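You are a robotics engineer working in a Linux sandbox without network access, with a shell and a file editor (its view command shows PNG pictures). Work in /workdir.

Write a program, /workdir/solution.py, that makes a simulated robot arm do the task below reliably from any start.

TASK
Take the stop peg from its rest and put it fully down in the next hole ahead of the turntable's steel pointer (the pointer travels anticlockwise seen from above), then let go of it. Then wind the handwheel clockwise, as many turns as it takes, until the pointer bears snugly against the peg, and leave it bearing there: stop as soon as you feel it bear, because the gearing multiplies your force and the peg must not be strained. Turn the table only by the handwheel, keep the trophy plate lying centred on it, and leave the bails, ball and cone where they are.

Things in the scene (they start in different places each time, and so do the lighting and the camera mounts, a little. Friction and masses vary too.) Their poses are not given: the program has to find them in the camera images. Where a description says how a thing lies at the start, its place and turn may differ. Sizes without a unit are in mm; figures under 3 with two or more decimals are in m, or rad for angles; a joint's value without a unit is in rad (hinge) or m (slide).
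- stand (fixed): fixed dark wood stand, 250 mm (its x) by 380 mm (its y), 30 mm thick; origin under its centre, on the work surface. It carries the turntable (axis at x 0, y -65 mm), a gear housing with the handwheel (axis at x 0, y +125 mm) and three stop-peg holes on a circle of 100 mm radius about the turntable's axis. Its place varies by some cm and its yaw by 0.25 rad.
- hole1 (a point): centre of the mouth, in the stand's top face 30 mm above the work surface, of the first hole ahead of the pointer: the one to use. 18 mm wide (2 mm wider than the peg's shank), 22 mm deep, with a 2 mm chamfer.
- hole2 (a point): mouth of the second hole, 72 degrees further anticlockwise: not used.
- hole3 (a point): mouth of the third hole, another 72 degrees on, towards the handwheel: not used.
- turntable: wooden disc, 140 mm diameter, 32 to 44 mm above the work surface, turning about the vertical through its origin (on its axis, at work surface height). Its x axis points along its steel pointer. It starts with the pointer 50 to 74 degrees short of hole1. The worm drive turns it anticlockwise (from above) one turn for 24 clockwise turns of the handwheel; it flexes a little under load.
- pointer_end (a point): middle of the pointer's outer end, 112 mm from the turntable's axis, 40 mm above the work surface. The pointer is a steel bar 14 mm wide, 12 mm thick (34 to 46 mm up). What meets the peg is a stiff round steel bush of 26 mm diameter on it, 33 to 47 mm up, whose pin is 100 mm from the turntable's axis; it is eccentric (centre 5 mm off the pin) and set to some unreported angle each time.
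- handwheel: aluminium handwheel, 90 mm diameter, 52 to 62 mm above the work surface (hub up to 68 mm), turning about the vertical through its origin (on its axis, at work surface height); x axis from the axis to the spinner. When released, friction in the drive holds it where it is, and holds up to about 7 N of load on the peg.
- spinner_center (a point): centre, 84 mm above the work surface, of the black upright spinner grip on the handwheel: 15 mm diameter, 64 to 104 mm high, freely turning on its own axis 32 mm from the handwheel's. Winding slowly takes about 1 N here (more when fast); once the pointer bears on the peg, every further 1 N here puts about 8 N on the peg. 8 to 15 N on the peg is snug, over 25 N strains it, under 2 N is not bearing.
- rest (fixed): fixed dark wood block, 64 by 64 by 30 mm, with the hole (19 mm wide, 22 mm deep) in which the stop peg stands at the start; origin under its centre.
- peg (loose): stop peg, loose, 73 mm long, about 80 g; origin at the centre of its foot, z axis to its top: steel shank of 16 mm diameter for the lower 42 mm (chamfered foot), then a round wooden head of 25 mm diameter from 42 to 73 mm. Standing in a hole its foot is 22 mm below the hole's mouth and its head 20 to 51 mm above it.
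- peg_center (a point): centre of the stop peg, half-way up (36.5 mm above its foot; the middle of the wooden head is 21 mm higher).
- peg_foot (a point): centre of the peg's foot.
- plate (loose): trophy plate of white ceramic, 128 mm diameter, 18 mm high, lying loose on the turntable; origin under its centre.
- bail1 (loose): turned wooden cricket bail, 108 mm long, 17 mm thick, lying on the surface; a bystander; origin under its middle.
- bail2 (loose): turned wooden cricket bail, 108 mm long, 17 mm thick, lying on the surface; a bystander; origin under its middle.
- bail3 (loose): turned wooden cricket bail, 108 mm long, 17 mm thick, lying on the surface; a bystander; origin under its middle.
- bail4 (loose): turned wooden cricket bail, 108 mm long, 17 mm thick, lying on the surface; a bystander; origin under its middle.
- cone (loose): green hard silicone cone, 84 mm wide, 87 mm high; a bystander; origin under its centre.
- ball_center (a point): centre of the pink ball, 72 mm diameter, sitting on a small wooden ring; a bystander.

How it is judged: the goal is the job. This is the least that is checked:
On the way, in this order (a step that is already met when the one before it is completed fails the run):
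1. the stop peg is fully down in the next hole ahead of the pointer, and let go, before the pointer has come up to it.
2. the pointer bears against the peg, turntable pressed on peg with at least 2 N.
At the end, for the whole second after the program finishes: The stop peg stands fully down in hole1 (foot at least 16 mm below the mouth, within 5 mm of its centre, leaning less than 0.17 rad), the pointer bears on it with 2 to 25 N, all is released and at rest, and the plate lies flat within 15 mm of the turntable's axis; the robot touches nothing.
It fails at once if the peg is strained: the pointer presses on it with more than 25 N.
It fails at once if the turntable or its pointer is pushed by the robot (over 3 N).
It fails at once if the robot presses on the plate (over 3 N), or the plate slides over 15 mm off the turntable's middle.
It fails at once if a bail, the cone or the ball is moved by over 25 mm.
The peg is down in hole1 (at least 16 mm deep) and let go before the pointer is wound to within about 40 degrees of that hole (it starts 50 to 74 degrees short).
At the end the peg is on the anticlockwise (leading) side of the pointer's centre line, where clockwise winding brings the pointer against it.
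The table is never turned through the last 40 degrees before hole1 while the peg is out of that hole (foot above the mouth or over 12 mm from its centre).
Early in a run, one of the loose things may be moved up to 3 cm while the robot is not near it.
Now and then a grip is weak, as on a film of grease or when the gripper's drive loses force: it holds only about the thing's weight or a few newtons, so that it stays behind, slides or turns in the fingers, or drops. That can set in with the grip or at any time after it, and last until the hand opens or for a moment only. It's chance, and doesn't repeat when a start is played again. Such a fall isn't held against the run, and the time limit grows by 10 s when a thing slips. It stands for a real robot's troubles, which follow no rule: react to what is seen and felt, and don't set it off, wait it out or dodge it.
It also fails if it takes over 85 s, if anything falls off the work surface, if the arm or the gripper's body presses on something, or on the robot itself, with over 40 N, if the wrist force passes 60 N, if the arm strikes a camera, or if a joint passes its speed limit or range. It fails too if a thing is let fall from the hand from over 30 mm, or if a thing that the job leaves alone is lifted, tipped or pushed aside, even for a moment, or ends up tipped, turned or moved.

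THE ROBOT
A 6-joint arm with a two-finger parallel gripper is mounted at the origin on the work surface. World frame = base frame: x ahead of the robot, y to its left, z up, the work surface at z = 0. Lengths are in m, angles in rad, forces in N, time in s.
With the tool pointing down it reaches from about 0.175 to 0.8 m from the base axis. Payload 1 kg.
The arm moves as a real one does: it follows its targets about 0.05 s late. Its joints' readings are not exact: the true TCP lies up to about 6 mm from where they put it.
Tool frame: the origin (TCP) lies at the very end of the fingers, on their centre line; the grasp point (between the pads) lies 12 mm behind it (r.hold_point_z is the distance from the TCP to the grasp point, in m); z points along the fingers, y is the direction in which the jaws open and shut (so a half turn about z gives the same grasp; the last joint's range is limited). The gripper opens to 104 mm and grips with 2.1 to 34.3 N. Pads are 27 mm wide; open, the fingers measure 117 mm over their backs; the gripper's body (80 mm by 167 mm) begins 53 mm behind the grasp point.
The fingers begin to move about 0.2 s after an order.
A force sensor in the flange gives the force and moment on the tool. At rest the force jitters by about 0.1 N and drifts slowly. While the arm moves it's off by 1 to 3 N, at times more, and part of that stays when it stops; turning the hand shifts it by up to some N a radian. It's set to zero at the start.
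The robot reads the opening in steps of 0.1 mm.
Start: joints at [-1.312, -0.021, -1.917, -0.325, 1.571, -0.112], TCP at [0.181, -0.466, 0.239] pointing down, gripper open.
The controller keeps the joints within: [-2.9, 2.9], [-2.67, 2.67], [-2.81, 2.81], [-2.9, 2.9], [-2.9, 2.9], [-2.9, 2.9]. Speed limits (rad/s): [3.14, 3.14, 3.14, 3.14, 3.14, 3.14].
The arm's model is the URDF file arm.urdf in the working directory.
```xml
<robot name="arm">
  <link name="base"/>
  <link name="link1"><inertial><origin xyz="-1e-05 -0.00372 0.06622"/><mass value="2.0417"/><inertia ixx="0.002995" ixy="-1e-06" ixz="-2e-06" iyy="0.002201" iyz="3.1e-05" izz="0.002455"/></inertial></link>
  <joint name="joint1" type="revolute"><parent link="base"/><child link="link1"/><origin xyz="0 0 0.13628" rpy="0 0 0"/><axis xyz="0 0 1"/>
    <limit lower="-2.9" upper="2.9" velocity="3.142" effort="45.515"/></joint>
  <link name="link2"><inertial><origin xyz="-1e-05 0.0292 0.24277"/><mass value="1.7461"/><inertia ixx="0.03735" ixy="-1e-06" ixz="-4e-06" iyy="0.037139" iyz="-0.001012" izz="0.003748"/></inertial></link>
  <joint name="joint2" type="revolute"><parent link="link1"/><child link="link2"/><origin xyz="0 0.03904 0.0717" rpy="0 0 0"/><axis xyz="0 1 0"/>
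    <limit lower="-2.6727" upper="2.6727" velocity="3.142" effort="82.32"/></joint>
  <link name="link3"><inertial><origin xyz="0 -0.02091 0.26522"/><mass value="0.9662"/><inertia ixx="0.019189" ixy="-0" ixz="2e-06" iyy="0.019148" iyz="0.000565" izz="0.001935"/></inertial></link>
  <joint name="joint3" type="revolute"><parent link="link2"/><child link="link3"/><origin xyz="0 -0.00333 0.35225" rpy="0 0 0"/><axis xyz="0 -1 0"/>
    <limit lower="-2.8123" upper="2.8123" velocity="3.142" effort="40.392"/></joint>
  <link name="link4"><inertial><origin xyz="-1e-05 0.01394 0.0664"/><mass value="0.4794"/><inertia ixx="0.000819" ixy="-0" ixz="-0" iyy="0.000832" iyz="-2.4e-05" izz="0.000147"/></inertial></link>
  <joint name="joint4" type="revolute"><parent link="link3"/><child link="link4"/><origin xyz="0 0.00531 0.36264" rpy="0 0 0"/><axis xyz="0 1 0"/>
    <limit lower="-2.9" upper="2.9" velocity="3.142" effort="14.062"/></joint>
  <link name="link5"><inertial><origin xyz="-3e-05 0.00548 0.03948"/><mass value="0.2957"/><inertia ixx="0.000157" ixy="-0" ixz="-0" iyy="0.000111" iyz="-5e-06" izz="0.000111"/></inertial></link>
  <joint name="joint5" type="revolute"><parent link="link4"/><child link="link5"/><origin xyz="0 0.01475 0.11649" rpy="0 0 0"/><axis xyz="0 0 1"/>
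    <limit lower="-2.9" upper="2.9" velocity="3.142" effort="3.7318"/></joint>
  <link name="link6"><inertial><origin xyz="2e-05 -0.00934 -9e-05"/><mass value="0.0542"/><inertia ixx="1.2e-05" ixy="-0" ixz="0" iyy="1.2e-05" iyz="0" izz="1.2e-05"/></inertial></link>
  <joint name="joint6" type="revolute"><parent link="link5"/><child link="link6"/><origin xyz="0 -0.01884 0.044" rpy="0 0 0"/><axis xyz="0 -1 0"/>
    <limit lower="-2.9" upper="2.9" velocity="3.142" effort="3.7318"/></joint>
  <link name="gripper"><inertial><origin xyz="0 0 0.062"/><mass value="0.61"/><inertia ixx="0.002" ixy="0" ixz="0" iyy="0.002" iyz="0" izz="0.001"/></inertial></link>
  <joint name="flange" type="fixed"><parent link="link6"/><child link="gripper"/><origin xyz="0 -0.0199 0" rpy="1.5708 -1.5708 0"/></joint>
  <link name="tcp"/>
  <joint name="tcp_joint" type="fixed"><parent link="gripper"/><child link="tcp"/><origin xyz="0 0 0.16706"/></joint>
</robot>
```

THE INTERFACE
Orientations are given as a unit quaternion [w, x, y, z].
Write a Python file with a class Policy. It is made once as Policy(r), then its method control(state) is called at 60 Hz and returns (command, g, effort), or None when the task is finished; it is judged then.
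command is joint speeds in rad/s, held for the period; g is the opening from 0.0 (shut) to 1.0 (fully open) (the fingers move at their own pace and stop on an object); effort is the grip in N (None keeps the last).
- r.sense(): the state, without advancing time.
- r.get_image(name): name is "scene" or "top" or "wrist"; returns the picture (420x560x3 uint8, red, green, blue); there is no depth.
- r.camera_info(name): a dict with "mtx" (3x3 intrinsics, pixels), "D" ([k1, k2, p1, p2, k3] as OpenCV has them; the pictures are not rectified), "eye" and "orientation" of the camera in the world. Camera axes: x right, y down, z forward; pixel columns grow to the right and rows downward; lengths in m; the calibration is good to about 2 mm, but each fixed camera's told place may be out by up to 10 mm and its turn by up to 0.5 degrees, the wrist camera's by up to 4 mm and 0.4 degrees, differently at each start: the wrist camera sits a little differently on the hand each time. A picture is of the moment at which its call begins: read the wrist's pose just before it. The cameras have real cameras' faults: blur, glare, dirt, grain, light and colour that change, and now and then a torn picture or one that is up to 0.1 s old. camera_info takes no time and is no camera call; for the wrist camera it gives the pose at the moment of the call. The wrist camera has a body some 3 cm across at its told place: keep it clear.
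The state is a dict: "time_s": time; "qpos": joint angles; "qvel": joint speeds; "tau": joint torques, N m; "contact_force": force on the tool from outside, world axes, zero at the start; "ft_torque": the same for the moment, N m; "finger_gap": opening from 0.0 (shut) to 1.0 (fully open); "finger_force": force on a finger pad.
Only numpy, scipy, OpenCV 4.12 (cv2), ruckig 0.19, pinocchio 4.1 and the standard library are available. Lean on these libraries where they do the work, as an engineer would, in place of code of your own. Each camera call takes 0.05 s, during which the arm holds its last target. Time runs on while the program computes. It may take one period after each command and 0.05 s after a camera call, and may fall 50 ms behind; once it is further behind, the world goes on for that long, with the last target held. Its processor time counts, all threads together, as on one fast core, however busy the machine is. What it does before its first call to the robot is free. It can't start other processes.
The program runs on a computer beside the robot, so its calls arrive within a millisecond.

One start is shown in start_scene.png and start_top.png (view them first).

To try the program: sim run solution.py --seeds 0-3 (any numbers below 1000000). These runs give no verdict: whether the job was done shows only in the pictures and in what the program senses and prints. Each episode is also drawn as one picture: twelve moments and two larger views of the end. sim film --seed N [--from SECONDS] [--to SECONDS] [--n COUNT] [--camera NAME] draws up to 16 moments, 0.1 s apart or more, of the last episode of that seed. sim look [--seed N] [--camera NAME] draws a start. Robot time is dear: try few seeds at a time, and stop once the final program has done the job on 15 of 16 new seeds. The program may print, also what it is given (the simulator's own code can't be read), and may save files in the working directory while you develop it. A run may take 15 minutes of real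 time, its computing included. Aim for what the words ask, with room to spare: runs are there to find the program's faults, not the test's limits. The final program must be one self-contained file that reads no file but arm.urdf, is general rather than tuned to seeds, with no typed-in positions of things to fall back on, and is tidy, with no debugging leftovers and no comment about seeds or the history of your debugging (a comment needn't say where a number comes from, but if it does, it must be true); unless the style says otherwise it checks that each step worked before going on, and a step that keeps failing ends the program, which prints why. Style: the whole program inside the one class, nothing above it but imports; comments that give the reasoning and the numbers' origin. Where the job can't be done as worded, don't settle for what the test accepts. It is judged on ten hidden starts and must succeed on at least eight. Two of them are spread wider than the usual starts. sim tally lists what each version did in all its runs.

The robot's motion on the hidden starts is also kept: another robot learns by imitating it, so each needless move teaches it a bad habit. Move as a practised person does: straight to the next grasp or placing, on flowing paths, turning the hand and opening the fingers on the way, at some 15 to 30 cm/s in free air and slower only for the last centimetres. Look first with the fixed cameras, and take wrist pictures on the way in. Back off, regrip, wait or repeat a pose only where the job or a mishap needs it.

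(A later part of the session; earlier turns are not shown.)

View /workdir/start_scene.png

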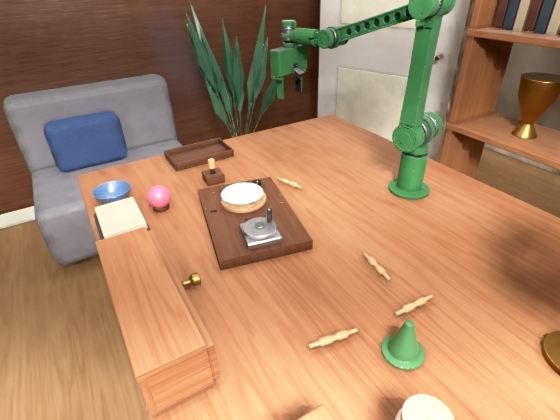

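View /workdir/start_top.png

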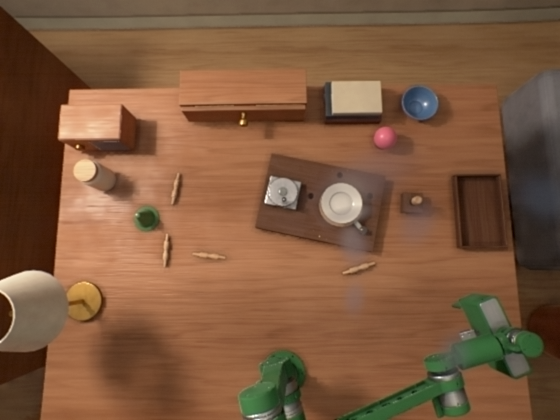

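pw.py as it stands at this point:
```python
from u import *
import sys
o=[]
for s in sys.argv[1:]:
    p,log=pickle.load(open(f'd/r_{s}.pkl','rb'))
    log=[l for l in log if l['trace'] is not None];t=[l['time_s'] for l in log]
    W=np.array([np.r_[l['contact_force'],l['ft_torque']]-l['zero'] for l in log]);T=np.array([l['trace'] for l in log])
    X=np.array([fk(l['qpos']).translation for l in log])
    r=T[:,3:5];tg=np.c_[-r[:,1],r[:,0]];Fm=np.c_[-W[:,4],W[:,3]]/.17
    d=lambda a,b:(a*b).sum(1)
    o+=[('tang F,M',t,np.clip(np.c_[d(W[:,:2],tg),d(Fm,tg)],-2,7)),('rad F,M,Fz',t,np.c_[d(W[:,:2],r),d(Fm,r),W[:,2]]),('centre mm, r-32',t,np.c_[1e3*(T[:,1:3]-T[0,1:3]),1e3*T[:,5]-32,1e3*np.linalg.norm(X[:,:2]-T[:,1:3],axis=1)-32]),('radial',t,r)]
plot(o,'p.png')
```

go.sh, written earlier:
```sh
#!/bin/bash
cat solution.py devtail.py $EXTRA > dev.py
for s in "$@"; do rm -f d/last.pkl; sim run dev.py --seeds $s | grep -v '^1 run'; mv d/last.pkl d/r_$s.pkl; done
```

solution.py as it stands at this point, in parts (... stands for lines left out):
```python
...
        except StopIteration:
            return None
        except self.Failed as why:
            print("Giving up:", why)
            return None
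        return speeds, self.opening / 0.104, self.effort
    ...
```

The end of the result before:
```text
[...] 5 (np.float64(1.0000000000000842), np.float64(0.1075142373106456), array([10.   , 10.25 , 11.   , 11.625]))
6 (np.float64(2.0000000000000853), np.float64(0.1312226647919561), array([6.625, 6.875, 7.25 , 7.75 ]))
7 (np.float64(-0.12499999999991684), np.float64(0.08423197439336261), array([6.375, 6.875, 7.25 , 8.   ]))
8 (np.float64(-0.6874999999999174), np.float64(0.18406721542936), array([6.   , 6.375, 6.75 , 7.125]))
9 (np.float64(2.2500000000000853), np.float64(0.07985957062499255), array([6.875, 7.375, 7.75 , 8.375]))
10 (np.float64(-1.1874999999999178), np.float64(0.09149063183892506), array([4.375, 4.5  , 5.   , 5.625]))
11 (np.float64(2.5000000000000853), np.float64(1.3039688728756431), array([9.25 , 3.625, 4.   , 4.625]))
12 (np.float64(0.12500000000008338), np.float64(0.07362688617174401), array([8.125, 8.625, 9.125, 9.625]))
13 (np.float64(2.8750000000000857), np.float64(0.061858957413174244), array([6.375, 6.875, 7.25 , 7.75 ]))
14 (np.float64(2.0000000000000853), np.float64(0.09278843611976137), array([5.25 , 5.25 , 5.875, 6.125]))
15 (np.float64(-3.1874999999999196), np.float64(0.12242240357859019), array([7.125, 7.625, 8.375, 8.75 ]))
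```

```bash
cd /workdir; cat > solution.py <<'E'
from collections import deque
from types import SimpleNamespace

import cv2
import numpy as np
import pinocchio as pin
import ruckig
from scipy.spatial.transform import Rotation


class Policy:
    """Seats the stop peg in hole1, then winds the handwheel until the pointer is felt to bear.

    The job is a generator that yields one joint-speed command per period. The top camera gives
    the rough layout, the wrist camera each exact place, and touch decides when a step is done.
    A hand pose is [x, y, z, yaw, lean]: yaw points to the wrist camera's side of the hand, and
    lean tips the hand's body towards that side. Units are m, rad, N and s.
    """

    DT = 1 / 60
    # The stated start joints: the controller's first target, from which the readings sag by up to 5 mrad.
    START = np.array([-1.312, -0.021, -1.917, -0.325, 1.571, -0.112])
    FULL_OPENING = 0.104
    SENSOR_TO_TCP = 0.187  # the moments fit a sensor at joint 6's origin, this far behind the TCP in the URDF

    # The stand in its own frame and the peg, from the task's text unless noted.
    STAND_SIZE, STAND_TOP = np.array([0.25, 0.38]), 0.03
    TABLE_AXIS, WHEEL_AXIS = np.array([0, -0.065]), np.array([0, 0.125])
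    HOUSING_SIZE = np.array([0.09, 0.1])  # measured in pictures
    HOLE1_ANGLE = np.radians(-60)  # about the turntable's axis, measured in pictures
    HOLE_CIRCLE, HOLE_DEPTH = 0.1, 0.022
    CRANK, GEARING = 0.032, 24
    PEG_LENGTH, SEATED_FOOT = 0.073, 0.008
    LYING_SLOPE = 0.11  # a lying peg rests on its foot and its head's rim: 4.5 mm in 40 mm

    # Winding, in rad/s of the handwheel and N along the spinner's path.
    FAST, SLOW = 3.2, 0.55
    DRAG = 0.95  # N per rad/s, measured while winding freely
    SNUG = 1.65  # above the drive's friction; with the 0.25 N tolerance, 11 to 13 N on the peg

    class Failed(Exception):
        """A step keeps failing, so the program ends."""

    class Dropped(Exception):
        """The peg has left the fingers."""

    def __init__(self, r):
        self.r = r
        self.model = pin.buildModelFromUrdf("arm.urdf")
        self.data = self.model.createData()
        self.tcp_id = self.model.getFrameId("tcp")
        self.planner = ruckig.Ruckig(5, self.DT)
        self.state = r.sense()
        self.target = self.START if abs(self.state["qpos"] - self.START).max() < 0.02 else self.state["qpos"].copy()
        tcp = self.fk(self.target)
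        self.home = np.r_[tcp.translation, np.arctan2(tcp.rotation[1, 0], tcp.rotation[0, 0]), 0]
        self.pose, self.velocity = self.home, np.zeros(5)
        self.opening, self.effort = self.FULL_OPENING, 30.0
        self.wrenches, self.zero = deque(maxlen=8), np.zeros(6)
        self.camera_shifts = []
        self.carrying = False
        self.contact = np.zeros(3)  # where the held thing meets the world, in the tool frame
        self.hole1 = self.to_touch = self.spinner_angle = None
        self.free_forces = []
        self.script = self.job()

    def control(self, state):
        self.state = state
        self.wrenches.append(np.r_[state["contact_force"], state["ft_torque"]])
        try:
            speeds = next(self.script, None)
        except self.Failed as why:
            print("Giving up:", why)
            return None
        return None if speeds is None else (speeds, self.opening / self.FULL_OPENING, self.effort)

    # ------------------------------------------------------------------ the job

    def job(self):
        self.first_view = self.look("top", 3)
        self.stand = self.find_stand(self.first_view)
        # With this yaw the jaws lie along the holes' circle, clear of the plate, and the bush is in view.
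        self.hole_yaw = self.stand[3] + self.HOLE1_ANGLE
        yield from self.seat_peg()
        yield from self.wind()

    def seat_peg(self):
        spots, disturbed = self.find_rests(self.first_view), False
        for _ in range(8):
            if not spots:
                spots, disturbed = (yield from self.search_for_peg()), True
            peg = yield from self.sight_peg(spots.pop(0), disturbed)
            if peg is None:
                continue
            hole = self.on_stand(self.hole(0))
            if peg.foot[2] < self.SEATED_FOOT + 0.003 and peg.upright and np.linalg.norm(peg.foot[:2] - hole) < 0.03:
                self.hole1 = peg.foot[:2]
                return
            disturbed = True
            try:
                lean = yield from self.pick(peg)
                yield from self.carry(lean)
                if (yield from self.insert()):
                    return
                print("The peg did not seat as expected: having a look.")
                spots = [self.hole1]
            except self.Dropped:
                print("The peg slipped out of the fingers.")
                self.carrying, self.opening = False, 0.06
                # Lost right over a hole, it is most likely standing in it; otherwise it has tumbled.
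                spots = [p for p in (peg.foot[:2], hole) if np.linalg.norm(p - self.foot()[:2]) < 0.02]
                yield from self.rise(0.13)
        raise self.Failed("could not get the peg into hole1")

    def search_for_peg(self):
        """Goes back to where the arm stood in the first top view, so that only the peg differs from it."""
        yield from self.rise(0.13)
        yield from self.move(self.home)
        yield from self.hold(0.15)
        return self.find_changes(self.look("top", 3))

    def sight_peg(self, spot, disturbed):
        self.opening = 0.08 if disturbed else 0.06
        yield from self.rise(0.12)
        yield from self.move([*spot, 0.135 if disturbed else 0.115, self.hole_yaw, 0])
        see = self.see_loose_peg if disturbed else self.see_resting_peg
        ends = yield from self.agreed(lambda view: see(view, spot), 0.0025 if disturbed else 0.0012)
        if ends is None:
            return None
        axis = (ends[1] - ends[0]) / self.PEG_LENGTH
        return SimpleNamespace(foot=ends[0], axis=axis, upright=axis[2] > 0.9)

    def pick(self, peg):
        """Grips the head and lifts. Returns the lean of the hand at which the peg hangs upright."""
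        if peg.upright:
            # The fingertips end 5 mm above the head's lower edge, so the pads cover the rest of it.
            grasp, lean = np.r_[peg.foot + [0, 0, 0.047], self.hole_yaw, 0], 0.0
            self.opening = 0.06
            yield from self.move(grasp + [0, 0, 0.035, 0, 0], 0.15, blend=0.008)
        else:
            grasp, lean = self.lying_grasp(peg)
            self.opening = 0.045
            yield from self.move(grasp + [0, 0, 0.09, 0, 0], blend=0.01)
            yield from self.move(grasp + [0, 0, 0.04, 0, 0], 0.15)
            yield from self.hold(0.15)
        self.tare()
        if (yield from self.move(grasp, 0.12 if peg.upright else 0.05, stop=lambda: self.wrench()[2] > 6)):
            yield from self.move(self.pose + [0, 0, 0.003, 0, 0])
        yield from self.grip(30)
        tcp = self.fk(self.state["qpos"])
        self.contact = tcp.actInv(peg.foot) * [1, 0, 1]  # the jaws centre it sideways
        self.carrying = True
        # Straight up and yielding sideways until the foot is 5 mm out of its hole.
        yield from self.move(self.pose + [0, 0, 0.07, 0, 0], 0.12, blend=0.043, give=0.002 * peg.upright)
        return lean

    def lying_grasp(self, peg):
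        """A lying peg is taken with the hand leaning over its head; leaning the other way stands it up."""
        if np.linalg.norm(peg.foot[:2] + 0.04 * peg.axis[:2] - self.on_stand(self.TABLE_AXIS)) < 0.075:
            raise self.Failed("the peg fell on the plate, which must not be pressed")
        head = peg.foot + 0.057 * peg.axis
        azimuth = np.arctan2(head[1], head[0])
        turn = self.wrapped(np.arctan2(-peg.axis[1], -peg.axis[0]) - azimuth)
        side = 1 if abs(turn) < 2.3 else -1  # camera uppermost, unless joint 6's range forbids it
        pose = np.array([0, 0, 0, azimuth + (turn if side > 0 else self.wrapped(turn + np.pi)), -0.66 * side])
        # The pads' middle goes 7 mm above the head's, which keeps their corners off the surface.
        pose[:3] = head + [0, 0, 0.007] + self.rotation(pose) @ [0, 0, 0.0115]
        return pose, pose[4] + side * (np.pi / 2 - self.LYING_SLOPE)

    def carry(self, lean):
        """Brings the peg over hole1, high enough for the wrist camera to see the hole and the bush past it."""
        rough = self.on_stand(self.hole(0))
        yaw = self.hole_yaw + (np.pi if lean < 0 else 0)  # a leaning hand leans away from the plate
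        if lean:
            yield from self.move([*self.pose[:2], 0.17, *self.pose[3:]], blend=0.02)
        # Further out and higher up is the remedy for a hole hidden by the peg or by glare.
        for out, height in ((0, 0.13), (-0.015, 0.15), (0.015, 0.14)):
            if self.hole1 is not None:
                break
            place = rough + out * self.unit(self.hole_yaw)
            yield from self.move([*place, height + (0.03 if lean else 0), self.hole_yaw, 0])
            self.hole1 = yield from self.agreed(lambda view: self.see_hole(view, rough))
            if self.hole1 is not None:
                self.see_pointer(self.views)
                if not lean:
                    return
        if self.hole1 is None:
            raise self.Failed("cannot see hole1")
        yield from self.move(self.foot_at(self.hole1, 0.08, yaw, lean))
        yield from self.hold(0.15)

    def insert(self):
        """Lowers the peg into hole1 and lets go. True if the hole's floor was felt at the right depth."""
        self.tare()
        yaw, lean = self.pose[3:]
        yield from self.move(self.foot_at(self.hole1, self.STAND_TOP + 0.002, yaw, lean), 0.12, blend=0.003,
                             stop=lambda: self.wrench()[2] > 5)
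        felt = yield from self.lower()
        # Stopped high, it has missed the hole or slid in the fingers. Clearance and chamfers catch about
        # 4 mm, so a ring of tries 6 mm out covers a miss, and a peg already in the hole meets its wall.
        for k in range(6):
            if self.foot()[2] < self.SEATED_FOOT + 0.005:
                break
            before = self.pose + [0, 0, 0.004, 0, 0]
            yield from self.move(before)
            beside = self.foot_at(self.hole1 + 0.006 * self.unit(k * np.pi / 3), 0, yaw, lean)
            walled = yield from self.move([*beside[:2], *before[2:]], 0.025,
                                          stop=lambda: np.linalg.norm(self.side_force()) > 3)
            yield from self.hold(0.15)
            walled = walled or np.linalg.norm(self.side_force()) > 3
            if walled:
                yield from self.move(before, 0.03)
            felt = yield from self.lower()
            if walled:
                break
        seated = felt and abs(self.foot()[2] - self.SEATED_FOOT) < 0.004
        self.note("down", seated, felt, self.foot(), self.foot()[:2] - self.hole1)
        self.carrying = False
        yield from self.release(0.06)
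        return seated

    def lower(self):
        """Feels its way down, sliding along the chamfer. True if it met something, which it then just touches."""
        while self.foot()[2] > self.SEATED_FOOT - 0.004:
            if self.wrench(2)[2] > 4:
                yield self.servo(np.r_[self.pose[:2], self.here()[2], self.pose[3:]])
                self.velocity = np.zeros(5)
                return True
            force = self.side_force()
            sideways = np.clip(0.0025 * (force - np.clip(force, -0.3, 0.3)), -0.015, 0.015)
            speed = 0.03 / max(1, np.linalg.norm(force) / 2)
            yield self.servo(self.pose + self.DT * np.r_[sideways, -speed, 0, 0])
        return False

    def wind(self):
        wheel = self.on_stand(self.WHEEL_AXIS)
        angle = self.find_spinner(self.first_view)
        for _ in range(6):
            # Yaw 0 keeps the gripper's long body parallel to the furniture behind the stand.
            self.opening = 0.06
            yield from self.rise(0.14, 0.095)
            yield from self.move([*(wheel + self.CRANK * self.unit(angle)), 0.14, 0, 0])
            found = yield from self.agreed(lambda view: self.see_wheel(view, wheel))
            if found is None:
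                angle += 2  # a finger or glare may be hiding it
                continue
            wheel, knob = found
            angle = np.arctan2(*(knob - wheel)[::-1])
            if self.spinner_angle is not None:
                self.turned_by(self.wrapped(self.spinner_angle - angle))
            self.spinner_angle = angle
            self.opening = 0.04
            yield from self.move([*knob, 0.115, 0, 0], 0.15, blend=0.008)
            self.tare()
            # The pads take the spinner's upper 20 mm, 16 mm above the hub.
            if (yield from self.move([*knob, 0.084, 0, 0], 0.12, stop=lambda: self.wrench()[2] > 6)):
                continue
            yield from self.grip(15)
            self.contact = np.array([0, 0, -0.008])
            bears = yield from self.crank()
            yield from self.release(0.04)
            if bears:
                yield from self.move(self.pose + [0, 0, 0.045, 0, 0], 0.2)
                print("The peg is in hole1 and the pointer bears on it.")
                return
            print("The spinner slipped in the fingers: taking it again.")
            yield from self.move([*self.pose[:2], 0.14, 0, 0], 0.2, blend=0.02)
            angle = self.spinner_angle
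        raise self.Failed("could not get or keep hold of the spinner")

    def crank(self):
        """Winds briskly until the bush is near the peg, then slowly until it bears. False if the grip is lost."""
        wheel = self.here()[:2] - self.CRANK * self.unit(self.spinner_angle)
        radius, z = self.CRANK, self.pose[2]
        offset = self.pose[:2] - self.here()[:2]
        rate, firm, wary, felt = 0.0, 0, 0.0, deque(maxlen=4)
        while firm < 8:
            arm = self.here()[:2] - wheel
            radial = arm / np.linalg.norm(arm)
            force = self.side_force(1)
            if abs(self.gap() - 0.015) > 0.003 or abs(np.linalg.norm(arm) - self.CRANK) > 0.005:
                return False
            if self.to_touch[1] < -2.5:
                raise self.Failed("wound past where the pointer should bear without feeling it")
            felt.append(force @ self.rotated(radial, np.pi / 2))
            # The drive's own friction is learnt in the slow stretch; the low quantile ignores the rise at its end.
            friction = np.clip(np.quantile(self.free_forces, 0.3), 0.6, 1.7) if len(self.free_forces) > 20 else 1.2
            load = np.mean(felt) - friction
            if load - self.DRAG * rate > 2.2 and rate > 1:
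                wary = 0.7  # unexpected resistance: creep for this many rad
            wanted = self.SLOW if wary > 0 else np.clip(self.SLOW + 2.5 * self.to_touch[0], self.SLOW, self.FAST)
            if wanted < 0.9:
                if 0.4 < rate < 0.9:
                    self.free_forces.append(felt[-1] - self.DRAG * rate)
                # The speed dies away as the load rises, so the arm's lag cannot overshoot it.
                wanted = np.clip(0.8 * (self.SNUG - load), -0.4, wanted)
                firm = firm + 1 if abs(self.SNUG - load) < 0.25 else 0
            rate += np.clip(wanted - rate, -0.15, 0.1)
            step = rate * self.DT
            wary -= step
            self.turned_by(step)
            # Yield along and across the crank, so that nearly all the force is the winding force,
            # and learn the wheel's centre from the circle that the hand is made to follow.
            radius += np.clip(0.0015 * (force @ radial), -0.02, 0.02) * self.DT
            z += 0.0005 * self.wrench(2)[2] * self.DT
            wheel = wheel + 0.5 * (arm - self.CRANK * radial) * abs(step)
            offset *= 0.95
            # Joints 1 and 5 have play and give about 5 mm sideways at full speed: lead them by as much.
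            sideways = self.unit(np.arctan2(wheel[1], wheel[0]) + np.pi / 2)
            lead = 0.0016 * rate * (self.unit(self.spinner_angle - np.pi / 2) @ sideways) * sideways
            self.trace = (self.to_touch[0], *wheel, *radial, radius, rate, friction)
            yield self.servo(np.r_[wheel + radius * self.unit(self.spinner_angle) + lead + offset, z, 0, 0])
        self.note("bears", self.to_touch, friction, load)
        return True

    def turned_by(self, clockwise):
        self.spinner_angle -= clockwise
        self.to_touch = self.to_touch - clockwise

    # ------------------------------------------------------------ motion and touch

    def servo(self, pose):
        """Joint speeds that take the target to this pose. The arm's own servo removes steady errors."""
        if self.carrying and self.gap() < 0.012:
            raise self.Dropped
        rotation, q = self.rotation(pose), self.target.copy()
        for _ in range(2):
            tcp = self.fk(q)
            jacobian = pin.computeFrameJacobian(self.model, self.data, q, self.tcp_id, pin.LOCAL_WORLD_ALIGNED)
            q += np.linalg.solve(jacobian, np.r_[pose[:3] - tcp.translation, pin.log3(rotation @ tcp.rotation.T)])
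        if (q < self.model.lowerPositionLimit + 0.03).any() or (q > self.model.upperPositionLimit - 0.03).any():
            raise self.Failed("the hand's path leaves the joints' range")
        step = np.clip(q - self.target, -2.5 * self.DT, 2.5 * self.DT)
        self.target = self.target + step
        self.velocity, self.pose = (pose - self.pose) / self.DT, pose
        return step / self.DT

    def move(self, goal, speed=0.28, blend=0.0, give=0.0, stop=None):
        """Jerk-limited move that hands over to the next within `blend` of the goal and yields to side
        forces by `give` m/s per N. True if `stop` cut it short."""
        way = goal[:3] - self.pose[:3]
        plan, path = ruckig.InputParameter(5), ruckig.Trajectory(5)
        # Rounded, because ruckig can fail on differences of the order of 1e-16.
        plan.current_position, plan.current_velocity, plan.target_position = (
            np.round(v, 6) for v in (self.pose, self.velocity, goal))
        plan.max_velocity = [speed * (abs(way).max() + 1e-6) / (np.linalg.norm(way) + 1e-6)] * 3 + [1.5, 1.2]
        plan.max_acceleration, plan.max_jerk = [0.9] * 3 + [4.0] * 2, [7.0] * 3 + [30.0] * 2
        self.planner.calculate(plan, path)
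        given = np.zeros(5)
        for t in np.arange(0, path.duration, self.DT) + self.DT:
            if stop and stop():
                yield self.servo(np.r_[self.pose[:2], self.here()[2], self.pose[3:]])
                self.velocity = np.zeros(5)
                return True
            given[:2] += np.clip(give * self.side_force(1), -0.015, 0.015) * self.DT
            yield self.servo(path.at_time(min(t, path.duration))[0] + given)
            left = goal + given - self.pose
            if np.linalg.norm(left[:3]) < blend and abs(left[3:]).max() < 0.1:
                break
        return False

    def rise(self, z, clear=0.105):
        """Goes up towards z until the fingertips are above `clear`, for the next move to flow on from."""
        if self.pose[2] < clear:
            yield from self.move([*self.pose[:2], z, *self.pose[3:]], 0.25, blend=z - clear)

    def hold(self, seconds):
        for _ in range(round(seconds / self.DT)):
            yield self.servo(self.pose)

    def grip(self, effort):
        self.opening, self.effort = 0.0, effort
        yield from self.hold(0.2)  # the fingers' delay: the hand is still and touches nothing
        self.tare(6)
        yield from self.hold(0.05)
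        for _ in range(30):
            before = self.gap()
            yield from self.hold(2 * self.DT)
            if before < 0.03 and before - self.gap() < 0.0003:
                break

    def release(self, opening):
        free = self.gap() + 0.008
        self.opening = opening
        for _ in range(60):
            if self.gap() > free:
                return
            yield self.servo(self.pose)
        raise self.Failed("the fingers do not open")

    def fk(self, q):
        pin.framesForwardKinematics(self.model, self.data, q)
        return self.data.oMf[self.tcp_id].copy()

    @staticmethod
    def rotation(pose):
        return Rotation.from_euler("xyz", [np.pi, pose[4], pose[3]]).as_matrix()

    def here(self):
        return self.fk(self.state["qpos"]).translation

    def foot(self):
        return self.fk(self.state["qpos"]).act(self.contact)

    def foot_at(self, place, z, yaw, lean):
        pose = np.r_[place, z, yaw, lean]
        pose[:3] -= self.rotation(pose) @ self.contact
        return pose

    def gap(self):
        return self.state["finger_gap"] * self.FULL_OPENING

    def wrench(self, n=3):
        return np.mean(list(self.wrenches)[-n:], 0) - self.zero

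    def tare(self, n=3):
        self.zero = self.zero + self.wrench(n)

    def side_force(self, n=2):
        """Horizontal force on the held thing. While the arm moves, the moment divided by its lever
        is several times steadier than the force reading."""
        lever = self.rotation(self.pose) @ (self.contact + [0, 0, self.SENSOR_TO_TCP])
        _, _, fz, mx, my, _ = self.wrench(n)
        return (np.array([my, -mx]) + lever[:2] * fz) / lever[2]

    # ------------------------------------------------------------------ geometry

    @staticmethod
    def unit(angle):
        return np.stack([np.cos(angle), np.sin(angle)], -1)

    @staticmethod
    def wrapped(angle):
        return (angle + np.pi) % (2 * np.pi) - np.pi

    @staticmethod
    def rotated(v, angle):
        c, s = np.cos(angle), np.sin(angle)
        return np.array([c * v[0] - s * v[1], s * v[0] + c * v[1]])

    def on_stand(self, point):
        return self.stand[:2] + self.rotated(point, self.stand[3])

    def over_stand(self, x, y, margin=0.0):
        u, v = self.rotated((x - self.stand[0], y - self.stand[1]), -self.stand[3])
        return (abs(u) < self.STAND_SIZE[0] / 2 + margin) & (abs(v) < self.STAND_SIZE[1] / 2 + margin)

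    def hole(self, k):
        return self.TABLE_AXIS + self.HOLE_CIRCLE * self.unit(self.HOLE1_ANGLE + k * np.radians(72))

    def circle(self, centre, z, radius, sign, n=32):
        """A level outline: rows of x, y, z and a normal that points to the darker side."""
        normals = self.unit(np.arange(n) * 2 * np.pi / n)
        return np.c_[np.add(centre, radius * normals), np.full(n, z), sign * normals]

    def box(self, centre, z, size, sign, n=12):
        sides = []
        for normal in self.unit(np.arange(4) * np.pi / 2):
            edge = normal + np.outer(np.linspace(-0.9, 0.9, n), normal[::-1])
            sides.append(np.c_[centre + edge * size / 2, np.full(n, z), np.tile(sign * normal, (n, 1))])
        return np.vstack(sides)

    # -------------------------------------------------------------- vision: tools

    def look(self, camera, shots=1):
        """A picture in log brightness, so that contrasts do not depend on the lighting.
        The median of several shots removes a tear."""
        state, info = self.r.sense(), self.r.camera_info(camera)
        image = np.sort([self.r.get_image(camera) for _ in range(shots)], 0)[shots // 2]
        rgb = np.log(cv2.GaussianBlur(image.astype(np.float32), (0, 0), 0.8) + 12)
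        red, green, blue = cv2.split(rgb)
        view = SimpleNamespace(K=info["mtx"], D=info["D"], eye=info["eye"],
                               R=Rotation.from_quat(info["orientation"], scalar_first=True).as_matrix(),
                               rgb=rgb, light=(red + green) / 2, blue=blue, warm=red - blue, green=green - red)
        if camera == "wrist":
            self.centre_on_fingers(view, self.fk(state["qpos"]), state["finger_gap"] * self.FULL_OPENING)
        return view

    def centre_on_fingers(self, view, tcp, gap):
        """Corrects the wrist camera's sideways mounting error: the open green fingers must look symmetrical."""
        if gap > 0.05:
            y, back = np.meshgrid(np.arange(-0.09, 0.09, 0.00025), np.linspace(0.004, 0.03, 14))
            points = tcp.translation + np.stack([np.full_like(y, 0.0125), y, -back], -1) @ tcp.rotation.T
            green = self.sample(view, view.green, *np.moveaxis(points, -1, 0))
            edge = (np.roll(green, 4, 1) - np.roll(green, -4, 1)) * np.sign(y)
            backs = [y[0, np.where(abs(side * y - gap / 2 - 0.009) < 0.009, edge, -9).argmax(1)] for side in (1, -1)]
            self.camera_shifts.extend((backs[0] + backs[1]) / 2)
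        view.eye = view.eye - np.clip(np.median(self.camera_shifts), -0.005, 0.005) * tcp.rotation[:, 1]

    def agreed(self, measure, tolerance=0.0012):
        """Takes wrist pictures until two agree, which rules out torn and late ones and things still rolling."""
        seen = []
        for _ in range(7):
            view = self.look("wrist")
            value = measure(view)
            if value is not None:
                for earlier, earlier_view in seen:
                    if abs(value - earlier).max() < tolerance:
                        self.views = [earlier_view, view]
                        return value
                seen.append((value, view))
            yield self.servo(self.pose)
        return None

    @staticmethod
    def sample(view, channel, x, y, z):
        """The picture's values at world points. Radial distortion only: the tangential is under a pixel."""
        x, y, z = (np.asarray(v - e, np.float32) for v, e in zip((x, y, z), view.eye))
        a, b, c = (x * axis[0] + y * axis[1] + z * axis[2] for axis in view.R.T.tolist())
        a, b = a / c, b / c
        k1, k2, _, _, k3 = view.D.tolist()
        (fx, _, cx), (_, fy, cy), _ = view.K.tolist()
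        r2 = np.minimum(a * a + b * b, 1.0)
        gain = 1 + r2 * (k1 + r2 * (k2 + r2 * k3))
        return cv2.remap(channel, fx * a * gain + cx, fy * b * gain + cy, cv2.INTER_LINEAR,
                         borderMode=cv2.BORDER_REPLICATE)

    def contrast(self, view, channel, outline, poses, reach, soft=0.25):
        """How well an outline fits at each [x, y, z, yaw], from -1 to 1. Each point's step in
        brightness saturates, so that one glint cannot outvote the rest of the outline."""
        px, py, pz, yaw = poses.astype(np.float32).T[:, :, None]
        ox, oy, oz, nx, ny = outline.astype(np.float32).T
        c, s = np.cos(yaw), np.sin(yaw)
        sides = []
        for d in (-reach, reach):
            x, y = ox + d * nx, oy + d * ny
            sides.append(self.sample(view, channel, px + c * x - s * y, py + s * x + c * y, pz + oz))
        step = sides[0] - sides[1]
        return (step / (np.abs(step) + soft)).mean(1)

    @staticmethod
    def best_pose(score, pose, span, cells, rounds=3):
        """Coarse-to-fine grid search within +-span."""
        span = np.array(span, float)
        for _ in range(rounds):
            axes = [np.linspace(-s, s, cells) if s else [0.0] for s in span]
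            poses = pose + np.stack(np.meshgrid(*axes), -1).reshape(-1, len(span))
            scores = score(poses)
            pose = poses[scores.argmax()]
            span, cells = span * 2 / (cells - 1), 5
        return pose, scores.max()

    # ------------------------------------------------------ vision: the top camera

    def find_stand(self, view):
        """[x, y, 0, yaw] of a dark board that carries a white disc and a bright housing."""
        cell, half = 0.005, 44
        x, y = np.meshgrid(np.arange(0.1, 0.95, cell), np.arange(-0.6, 0.6, cell))
        plan = self.sample(view, view.light + view.blue, x, y, 0.045)
        grid = np.meshgrid(*[np.arange(-half, half + 1) * cell] * 2)
        matches = []
        for yaw in np.arange(-0.8, 0.81, 0.08):
            local = np.moveaxis(self.rotated(grid, -yaw), 0, -1)
            template = -(abs(local) < self.STAND_SIZE / 2).all(-1).astype(np.float32)
            template[np.linalg.norm(local - self.TABLE_AXIS, axis=-1) < 0.066] = 1.5
            template[(abs(local - self.WHEEL_AXIS) < self.HOUSING_SIZE / 2).all(-1)] = 1.0
            _, match, _, (i, j) = cv2.minMaxLoc(cv2.matchTemplate(plan, template, cv2.TM_CCOEFF_NORMED))
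            matches.append((match, x[0, i + half], y[j + half, 0], 0, yaw))
        match, *pose = max(matches)
        if match < 0.3:
            raise self.Failed("cannot see the stand")
        outline = np.vstack([self.box(0, self.STAND_TOP, self.STAND_SIZE, -1),
                             self.box(self.WHEEL_AXIS, 0.048, self.HOUSING_SIZE, 1),
                             *(self.circle(self.hole(k), 0.029, 0.009, -1, 12) for k in range(3))])
        pose, score = self.best_pose(lambda p: self.contrast(view, view.light, outline, p, 0.004),
                                     pose, (0.01, 0.01, 0, 0.08), 9)
        self.note("stand", pose, match, score)
        return pose

    @staticmethod
    def workspace():
        return np.meshgrid(np.arange(0.15, 0.8, 0.003), np.arange(-0.68, 0.5, 0.003))

    def ring(self, plan, radius, rank):
        """At each cell of a workspace plan, the rank-th darkest of 12 cells on a ring around it."""
        shifts = np.rint(radius / 0.003 * self.unit(np.arange(12) * np.pi / 6)).astype(int)
        return np.sort(np.stack([np.roll(plan, s, (0, 1)) for s in shifts], -1))[..., rank]

    def peaks(self, score, count):
        x, y = self.workspace()
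        score = np.where(abs(np.hypot(x, y) - 0.5) < 0.31, score, -np.inf)  # within the arm's reach
        spots = []
        for _ in range(count):
            spots.append(np.array([x.flat[score.argmax()], y.flat[score.argmax()]]))
            self.note("peak", spots[-1], score.max())
            score[np.hypot(x - spots[-1][0], y - spots[-1][1]) < 0.04] = -np.inf
        return spots

    def find_rests(self, view):
        """The likeliest places of a bright head above a small dark block on the lighter work surface."""
        x, y = self.workspace()
        light = cv2.GaussianBlur(view.light, (0, 0), 0.7)
        low, high = (self.sample(view, light, x, y, z) for z in (self.STAND_TOP, 0.078))
        block = self.ring(low, 0.024, 7)
        score = np.minimum.reduce([self.ring(low, 0.058, 3) - block, (high - block) / 2,
                                   high - self.ring(high, 0.021, 8)])
        return self.peaks(np.where(self.over_stand(x, y, 0.02), -1, score), 3)

    def find_changes(self, view):
        """The likeliest places of a head-sized bright spot that the first view did not have."""
        x, y = self.workspace()
        now, before = (self.sample(v, cv2.GaussianBlur(v.light, (0, 0), 1.3), x, y, 0.035)
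                       for v in (view, self.first_view))
        spot, change = (plan - self.ring(plan, 0.027, 6) for plan in (now, now - before))
        return self.peaks(np.minimum(spot, change), 2)

    def find_spinner(self, view):
        """The direction in which the wheel is darkest along an upright line on the crank's circle."""
        angles = np.radians(np.arange(0, 360, 5))
        x, y = (self.on_stand(self.WHEEL_AXIS) + self.CRANK * self.unit(angles)).T[:, :, None]
        return angles[self.sample(view, view.blue, x, y, np.linspace(0.066, 0.1, 6)).mean(1).argmin()]

    # ---------------------------------------------------- vision: the wrist camera

    def see_resting_peg(self, view, near):
        """Foot and top of the peg in its rest, by the head's bright top."""
        top = self.circle(0, self.PEG_LENGTH, 0.012, 1)
        pose, score = self.best_pose(lambda p: self.contrast(view, view.light, top, p, 0.0012),
                                     np.r_[near, self.SEATED_FOOT, 0], (0.035, 0.035, 0, 0), 55)
        self.note("peg", pose, score)
        return np.array([pose[:3], pose[:3] + [0, 0, self.PEG_LENGTH]]) if score > 0.2 else None

    def see_loose_peg(self, view, near):
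        ends = self.see_resting_peg(view, near)
        return ends

    def see_hole(self, view, near):
        # hole2 joins the wide search, so that a shadow or a speck cannot pass for hole1.
        pair = np.vstack([self.circle(self.hole(k) - self.hole(0), 0.029, 0.0095, -1, n) for k, n in ((0, 24), (1, 12))])
        pose, _ = self.best_pose(lambda p: self.contrast(view, view.light, pair, p, 0.003),
                                 np.r_[near, 0, self.stand[3]], (0.03, 0.03, 0, 0), 31, 1)
        rim = self.circle(0, 0.029, 0.0095, -1)
        pose, score = self.best_pose(lambda p: self.contrast(view, view.light, rim, p, 0.0015),
                                     pose, (0.004, 0.004, 0, 0), 9)
        self.note("hole", pose[:2], pose[:2] - near, score)
        return pose[:2] if score > 0.2 else None

    def see_pointer(self, views):
        """Sets the least and the most that the wheel can turn before the bush touches the peg."""
        axis = self.hole1 - self.HOLE_CIRCLE * self.unit(self.hole_yaw)
        brass = self.circle((self.HOLE_CIRCLE, 0), 0.049, 0.0042, 1, 16)  # the pin's head, measured in pictures
        bar = self.box(np.array([0.076, 0]), 0.046, np.array([0.012, 0.014]), 1, 6)
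        bar = bar[abs(bar[:, 4]) > 0.5]  # its two long sides

        def pointer(p):
            p = np.c_[axis + p[:, 1:] * self.unit(p[:, 0]), np.zeros(len(p)), p[:, 0]]
            return np.mean([(2 * self.contrast(v, v.warm, brass, p, 0.0015, 0.15)
                             + self.contrast(v, v.light, brass, p, 0.0015)
                             + self.contrast(v, v.blue, bar, p, 0.0015)) / 4 for v in views], 0)

        (angle, out), pin_score = self.best_pose(pointer, [self.hole_yaw - np.radians(62), 0],
                                                 (np.radians(17), 0.004), 35)
        # The grey bush's centre lies 5 mm off the pin.
        centres = (self.HOLE_CIRCLE + out) * self.unit(angle) + 0.005 * self.unit(np.radians(np.arange(0, 360, 5)))
        poses, rim = np.c_[axis + centres, np.zeros((len(centres), 2))], self.circle(0, 0.047, 0.013, -1)
        scores = np.mean([self.contrast(v, v.warm, rim, poses, 0.0015, 0.15) for v in views], 0)
        # They touch with their centres 21 mm apart: the bush's radius and the shank's.
        radii = np.linalg.norm(centres, axis=1)
        apart = np.arccos((radii ** 2 + self.HOLE_CIRCLE ** 2 - 0.021 ** 2) / (2 * radii * self.HOLE_CIRCLE))
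        turns = self.GEARING * (self.hole_yaw - np.arctan2(centres[:, 1], centres[:, 0]) - apart)
        if pin_score > 0.25:
            likely = turns[scores > scores.max() - 0.02] if scores.max() > 0.1 else turns
            self.to_touch = np.array([likely.min() - 0.2, likely.max()])
        self.note("bush", np.degrees(self.hole_yaw - angle), out, pin_score, scores.max(), turns[scores.argmax()], self.to_touch)

    def see_wheel(self, view, near):
        """The wheel's axis and the spinner's."""
        outline = np.vstack([self.box(0, 0.048, self.HOUSING_SIZE, 1), self.circle(0, 0.062, 0.045, 1)])
        pose, _ = self.best_pose(lambda p: self.contrast(view, view.blue, outline, p, 0.003),
                                 np.r_[near, 0, self.stand[3]], (0.03, 0.03, 0, 0), 21, 1)
        pose, score = self.best_pose(lambda p: self.contrast(view, view.blue, outline, p, 0.0012),
                                     pose, (0.003, 0.003, 0.006, 0.02), 5)
        # The spinner's end is a dark disc with a bright cap (6 mm wide in the pictures).
        end = np.vstack([self.circle(0, 0.104, 0.0032, 1, 16), self.circle(0, 0.104, 0.0075, -1, 16)])

        def spinner(p):
            return self.contrast(view, view.blue, end, p, 0.001)

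        arms = np.concatenate([r * self.unit(np.radians(np.arange(0, 360, 2)))
                               for r in self.CRANK + np.linspace(-0.003, 0.003, 7)])
        poses = pose + np.c_[arms, np.zeros((len(arms), 2))]
        knob, knob_score = self.best_pose(spinner, poses[spinner(poses).argmax()], (0.001, 0.001, 0, 0), 5, 2)
        self.note("wheel", pose, score, knob[:2], knob_score, np.linalg.norm(knob[:2] - pose[:2]))
        return np.array([pose[:2], knob[:2]]) if score > 0.2 and knob_score > 0.15 else None

    def note(self, *a):
        pass
E
python - <<'E'
s=open('/workdir/solution.py').read()
s=s.replace('''        self.hole1 = self.to_touch = self.spinner_angle = None
''','''        self.hole1 = self.spinner_angle = None
        # Least and most winding before the bush touches the peg, until the pointer has been seen:
        # it starts 50 to 74 degrees short, and touches 12 +- 3 degrees short.
        self.to_touch = self.GEARING * np.radians([34, 66])
''')
open('/workdir/solution.py','w').write(s)
E
sed -i 's|/.17|/.179|' pw.py
./go.sh 3 4 5 6; python pw.py 3 4
```

View /workdir/p.png

```text
seed 3: ran (25.68 s, 0.18 s of it while the program computed)
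  peaks (forces smoothed over 0.04 s; joint_speed as a share of its limit): {'wrist_N': 12.68, 'joint_speed': 0.22}
  printed:
    0.15 #2 stand [ 0.5963 -0.0181  0.      0.1   ] 0.7542 0.4522
    0.15 #2 peak [ 0.525 -0.434] 0.2623
    0.15 #2 peak [ 0.21  -0.602] 0.1312
    0.15 #2 peak [ 0.411 -0.617] 0.0381
    1.98 #3 peg [ 0.5247 -0.4146  0.008   0.    ] 0.5964
    2.05 #4 peg [ 0.5247 -0.4146  0.008   0.    ] 0.5984
    5.13 #5 hole [ 0.6654 -0.1537] [0.0042 0.0103] 0.745
    5.20 #6 hole [ 0.6656 -0.1537] [0.0045 0.0103] 0.7363
    5.20 #6 bush 57.75 0.0015 0.7569 0.5719 20.1482 [19.8202 20.2503]
    11.22 #6 down True True [ 0.6642 -0.1555  0.0079] [-0.0014 -0.0018]
    13.23 #7 wheel [0.5853 0.1164 0.0015 0.085 ] 0.5686 [0.5818 0.0836] 0.6157 0.033
    13.30 #8 wheel [0.5853 0.116  0.0023 0.0975] 0.5663 [0.5821 0.0834] 0.6127 0.0327
    23.38 #8 bears [-1.0048 -0.5747] 0.9413 1.4838
    The peg is in hole1 and the pointer bears on it.
seed 3 drawn, picture: /workdir/pics/film_28_3.png
seed 4: ran (21.82 s, 0.2 s of it while the program computed)
  peaks (forces smoothed over 0.04 s; joint_speed as a share of its limit): {'wrist_N': 12.9, 'joint_speed': 0.23}
  printed:
    0.15 #2 stand [ 0.6025  0.0625  0.     -0.22  ] 0.7348 0.5098
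    0.24 #2 peak [ 0.51  -0.464] 0.3454
    0.24 #2 peak [ 0.207 -0.578] 0.1308
    0.24 #2 peak [0.438 0.343] 0.0695
    1.98 #3 peg [ 0.5301 -0.4698  0.008   0.    ] 0.5166
    2.04 #4 peg [ 0.5301 -0.4698  0.008   0.    ] 0.5312
    5.51 #5 hole [ 0.631  -0.0924] [0.0128 0.004 ] 0.6924
    5.58 #6 hole [ 0.631  -0.0924] [0.0128 0.004 ] 0.6941
    5.58 #6 bush 51.75 0.002 0.7096 0.5237 16.5688 [16.1557 16.7825]
    7.09 #6 down True True [ 0.6306 -0.0934  0.0081] [-0.0003 -0.001 ]
    9.31 #7 wheel [ 0.6377  0.1909 -0.006  -0.2025] 0.5977 [0.6146 0.2126] 0.4993 0.0317
    9.38 #8 wheel [ 0.638   0.1909 -0.0052 -0.205 ] 0.5969 [0.6148 0.2126] 0.4864 0.0318
    19.54 #8 bears [-1.7165 -1.0897] 1.0787 1.4996
    The peg is in hole1 and the pointer bears on it.
seed 4 drawn, picture: /workdir/pics/film_29_4.png
seed 5: ran (24.15 s, 0.37 s of it while the program computed)
  peaks (forces smoothed over 0.04 s; joint_speed as a share of its limit): {'wrist_N': 11.95, 'joint_speed': 0.29}
  printed:
    0.42 #2 stand [ 0.6038 -0.0369  0.     -0.115 ] 0.6208 0.4395
    0.47 #2 peak [ 0.426 -0.32 ] 0.4093
    0.47 #2 peak [0.786 0.127] 0.1917
    0.47 #2 peak [0.402 0.37 ] 0.0744
    2.02 #3 peg [ 0.4364 -0.3249  0.008   0.    ] 0.5816
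    2.08 #4 peg [ 0.4364 -0.3249  0.008   0.    ] 0.5894
    4.98 #5 hole [ 0.646  -0.1925] [0.01   0.0008] 0.7903
    5.05 #6 hole [ 0.646  -0.1925] [0.01   0.0008] 0.7857
    5.05 #6 bush 71.5 0.0008 0.7573 0.4482 24.6339 [24.1198 24.7432]
    6.60 #6 down True True [ 0.6459 -0.1932  0.0076] [-0.0001 -0.0007]
    8.65 #7 wheel [ 0.6263  0.091  -0.0038 -0.125 ] 0.6153 [0.6165 0.0601] 0.6764 0.0325
    8.72 #8 wheel [ 0.6263  0.091  -0.0038 -0.1175] 0.6166 [0.6164 0.0602] 0.6784 0.0324
    21.93 #8 bears [-1.9456 -1.3222] 1.117 1.4929
    The peg is in hole1 and the pointer bears on it.
seed 5 drawn, picture: /workdir/pics/film_30_5.png
seed 6: ran (21.02 s, 0.22 s of it while the program computed)
  peaks (forces smoothed over 0.04 s; joint_speed as a share of its limit): {'wrist_N': 13.96, 'joint_speed': 0.25}
  printed:
    0.37 #2 stand [ 0.5181  0.0281  0.     -0.05  ] 0.8148 0.4769
    0.37 #2 peak [ 0.546 -0.281] 0.3054
    0.37 #2 peak [ 0.201 -0.59 ] 0.1917
    0.37 #2 peak [0.582 0.313] 0.0574
    2.35 #3 peg [ 0.5466 -0.27    0.008   0.    ] 0.4863
    2.42 #4 peg [ 0.5466 -0.2697  0.008   0.    ] 0.4843
    5.02 #5 hole [ 0.562 -0.119] [0.0015 0.0068] 0.5457
    5.08 #6 hole [ 0.562  -0.1193] [0.0015 0.0065] 0.5359
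    5.08 #6 bush 58.5 -0.0002 0.702 0.2472 20.4012 [19.6275 20.5852]
    6.62 #6 down True True [ 0.5621 -0.12    0.008 ] [ 0.0001 -0.0007]
    8.65 #7 wheel [ 0.5262  0.1605  0.     -0.05  ] 0.454 [0.5174 0.129 ] 0.6039 0.0327
    8.72 #8 wheel [ 0.5262  0.1605  0.     -0.0575] 0.4586 [0.5174 0.129 ] 0.62 0.0327
    18.85 #8 bears [-1.0813 -0.1236] 0.9674 1.5442
    The peg is in hole1 and the pointer bears on it.
seed 6 drawn, picture: /workdir/pics/film_31_6.png
```

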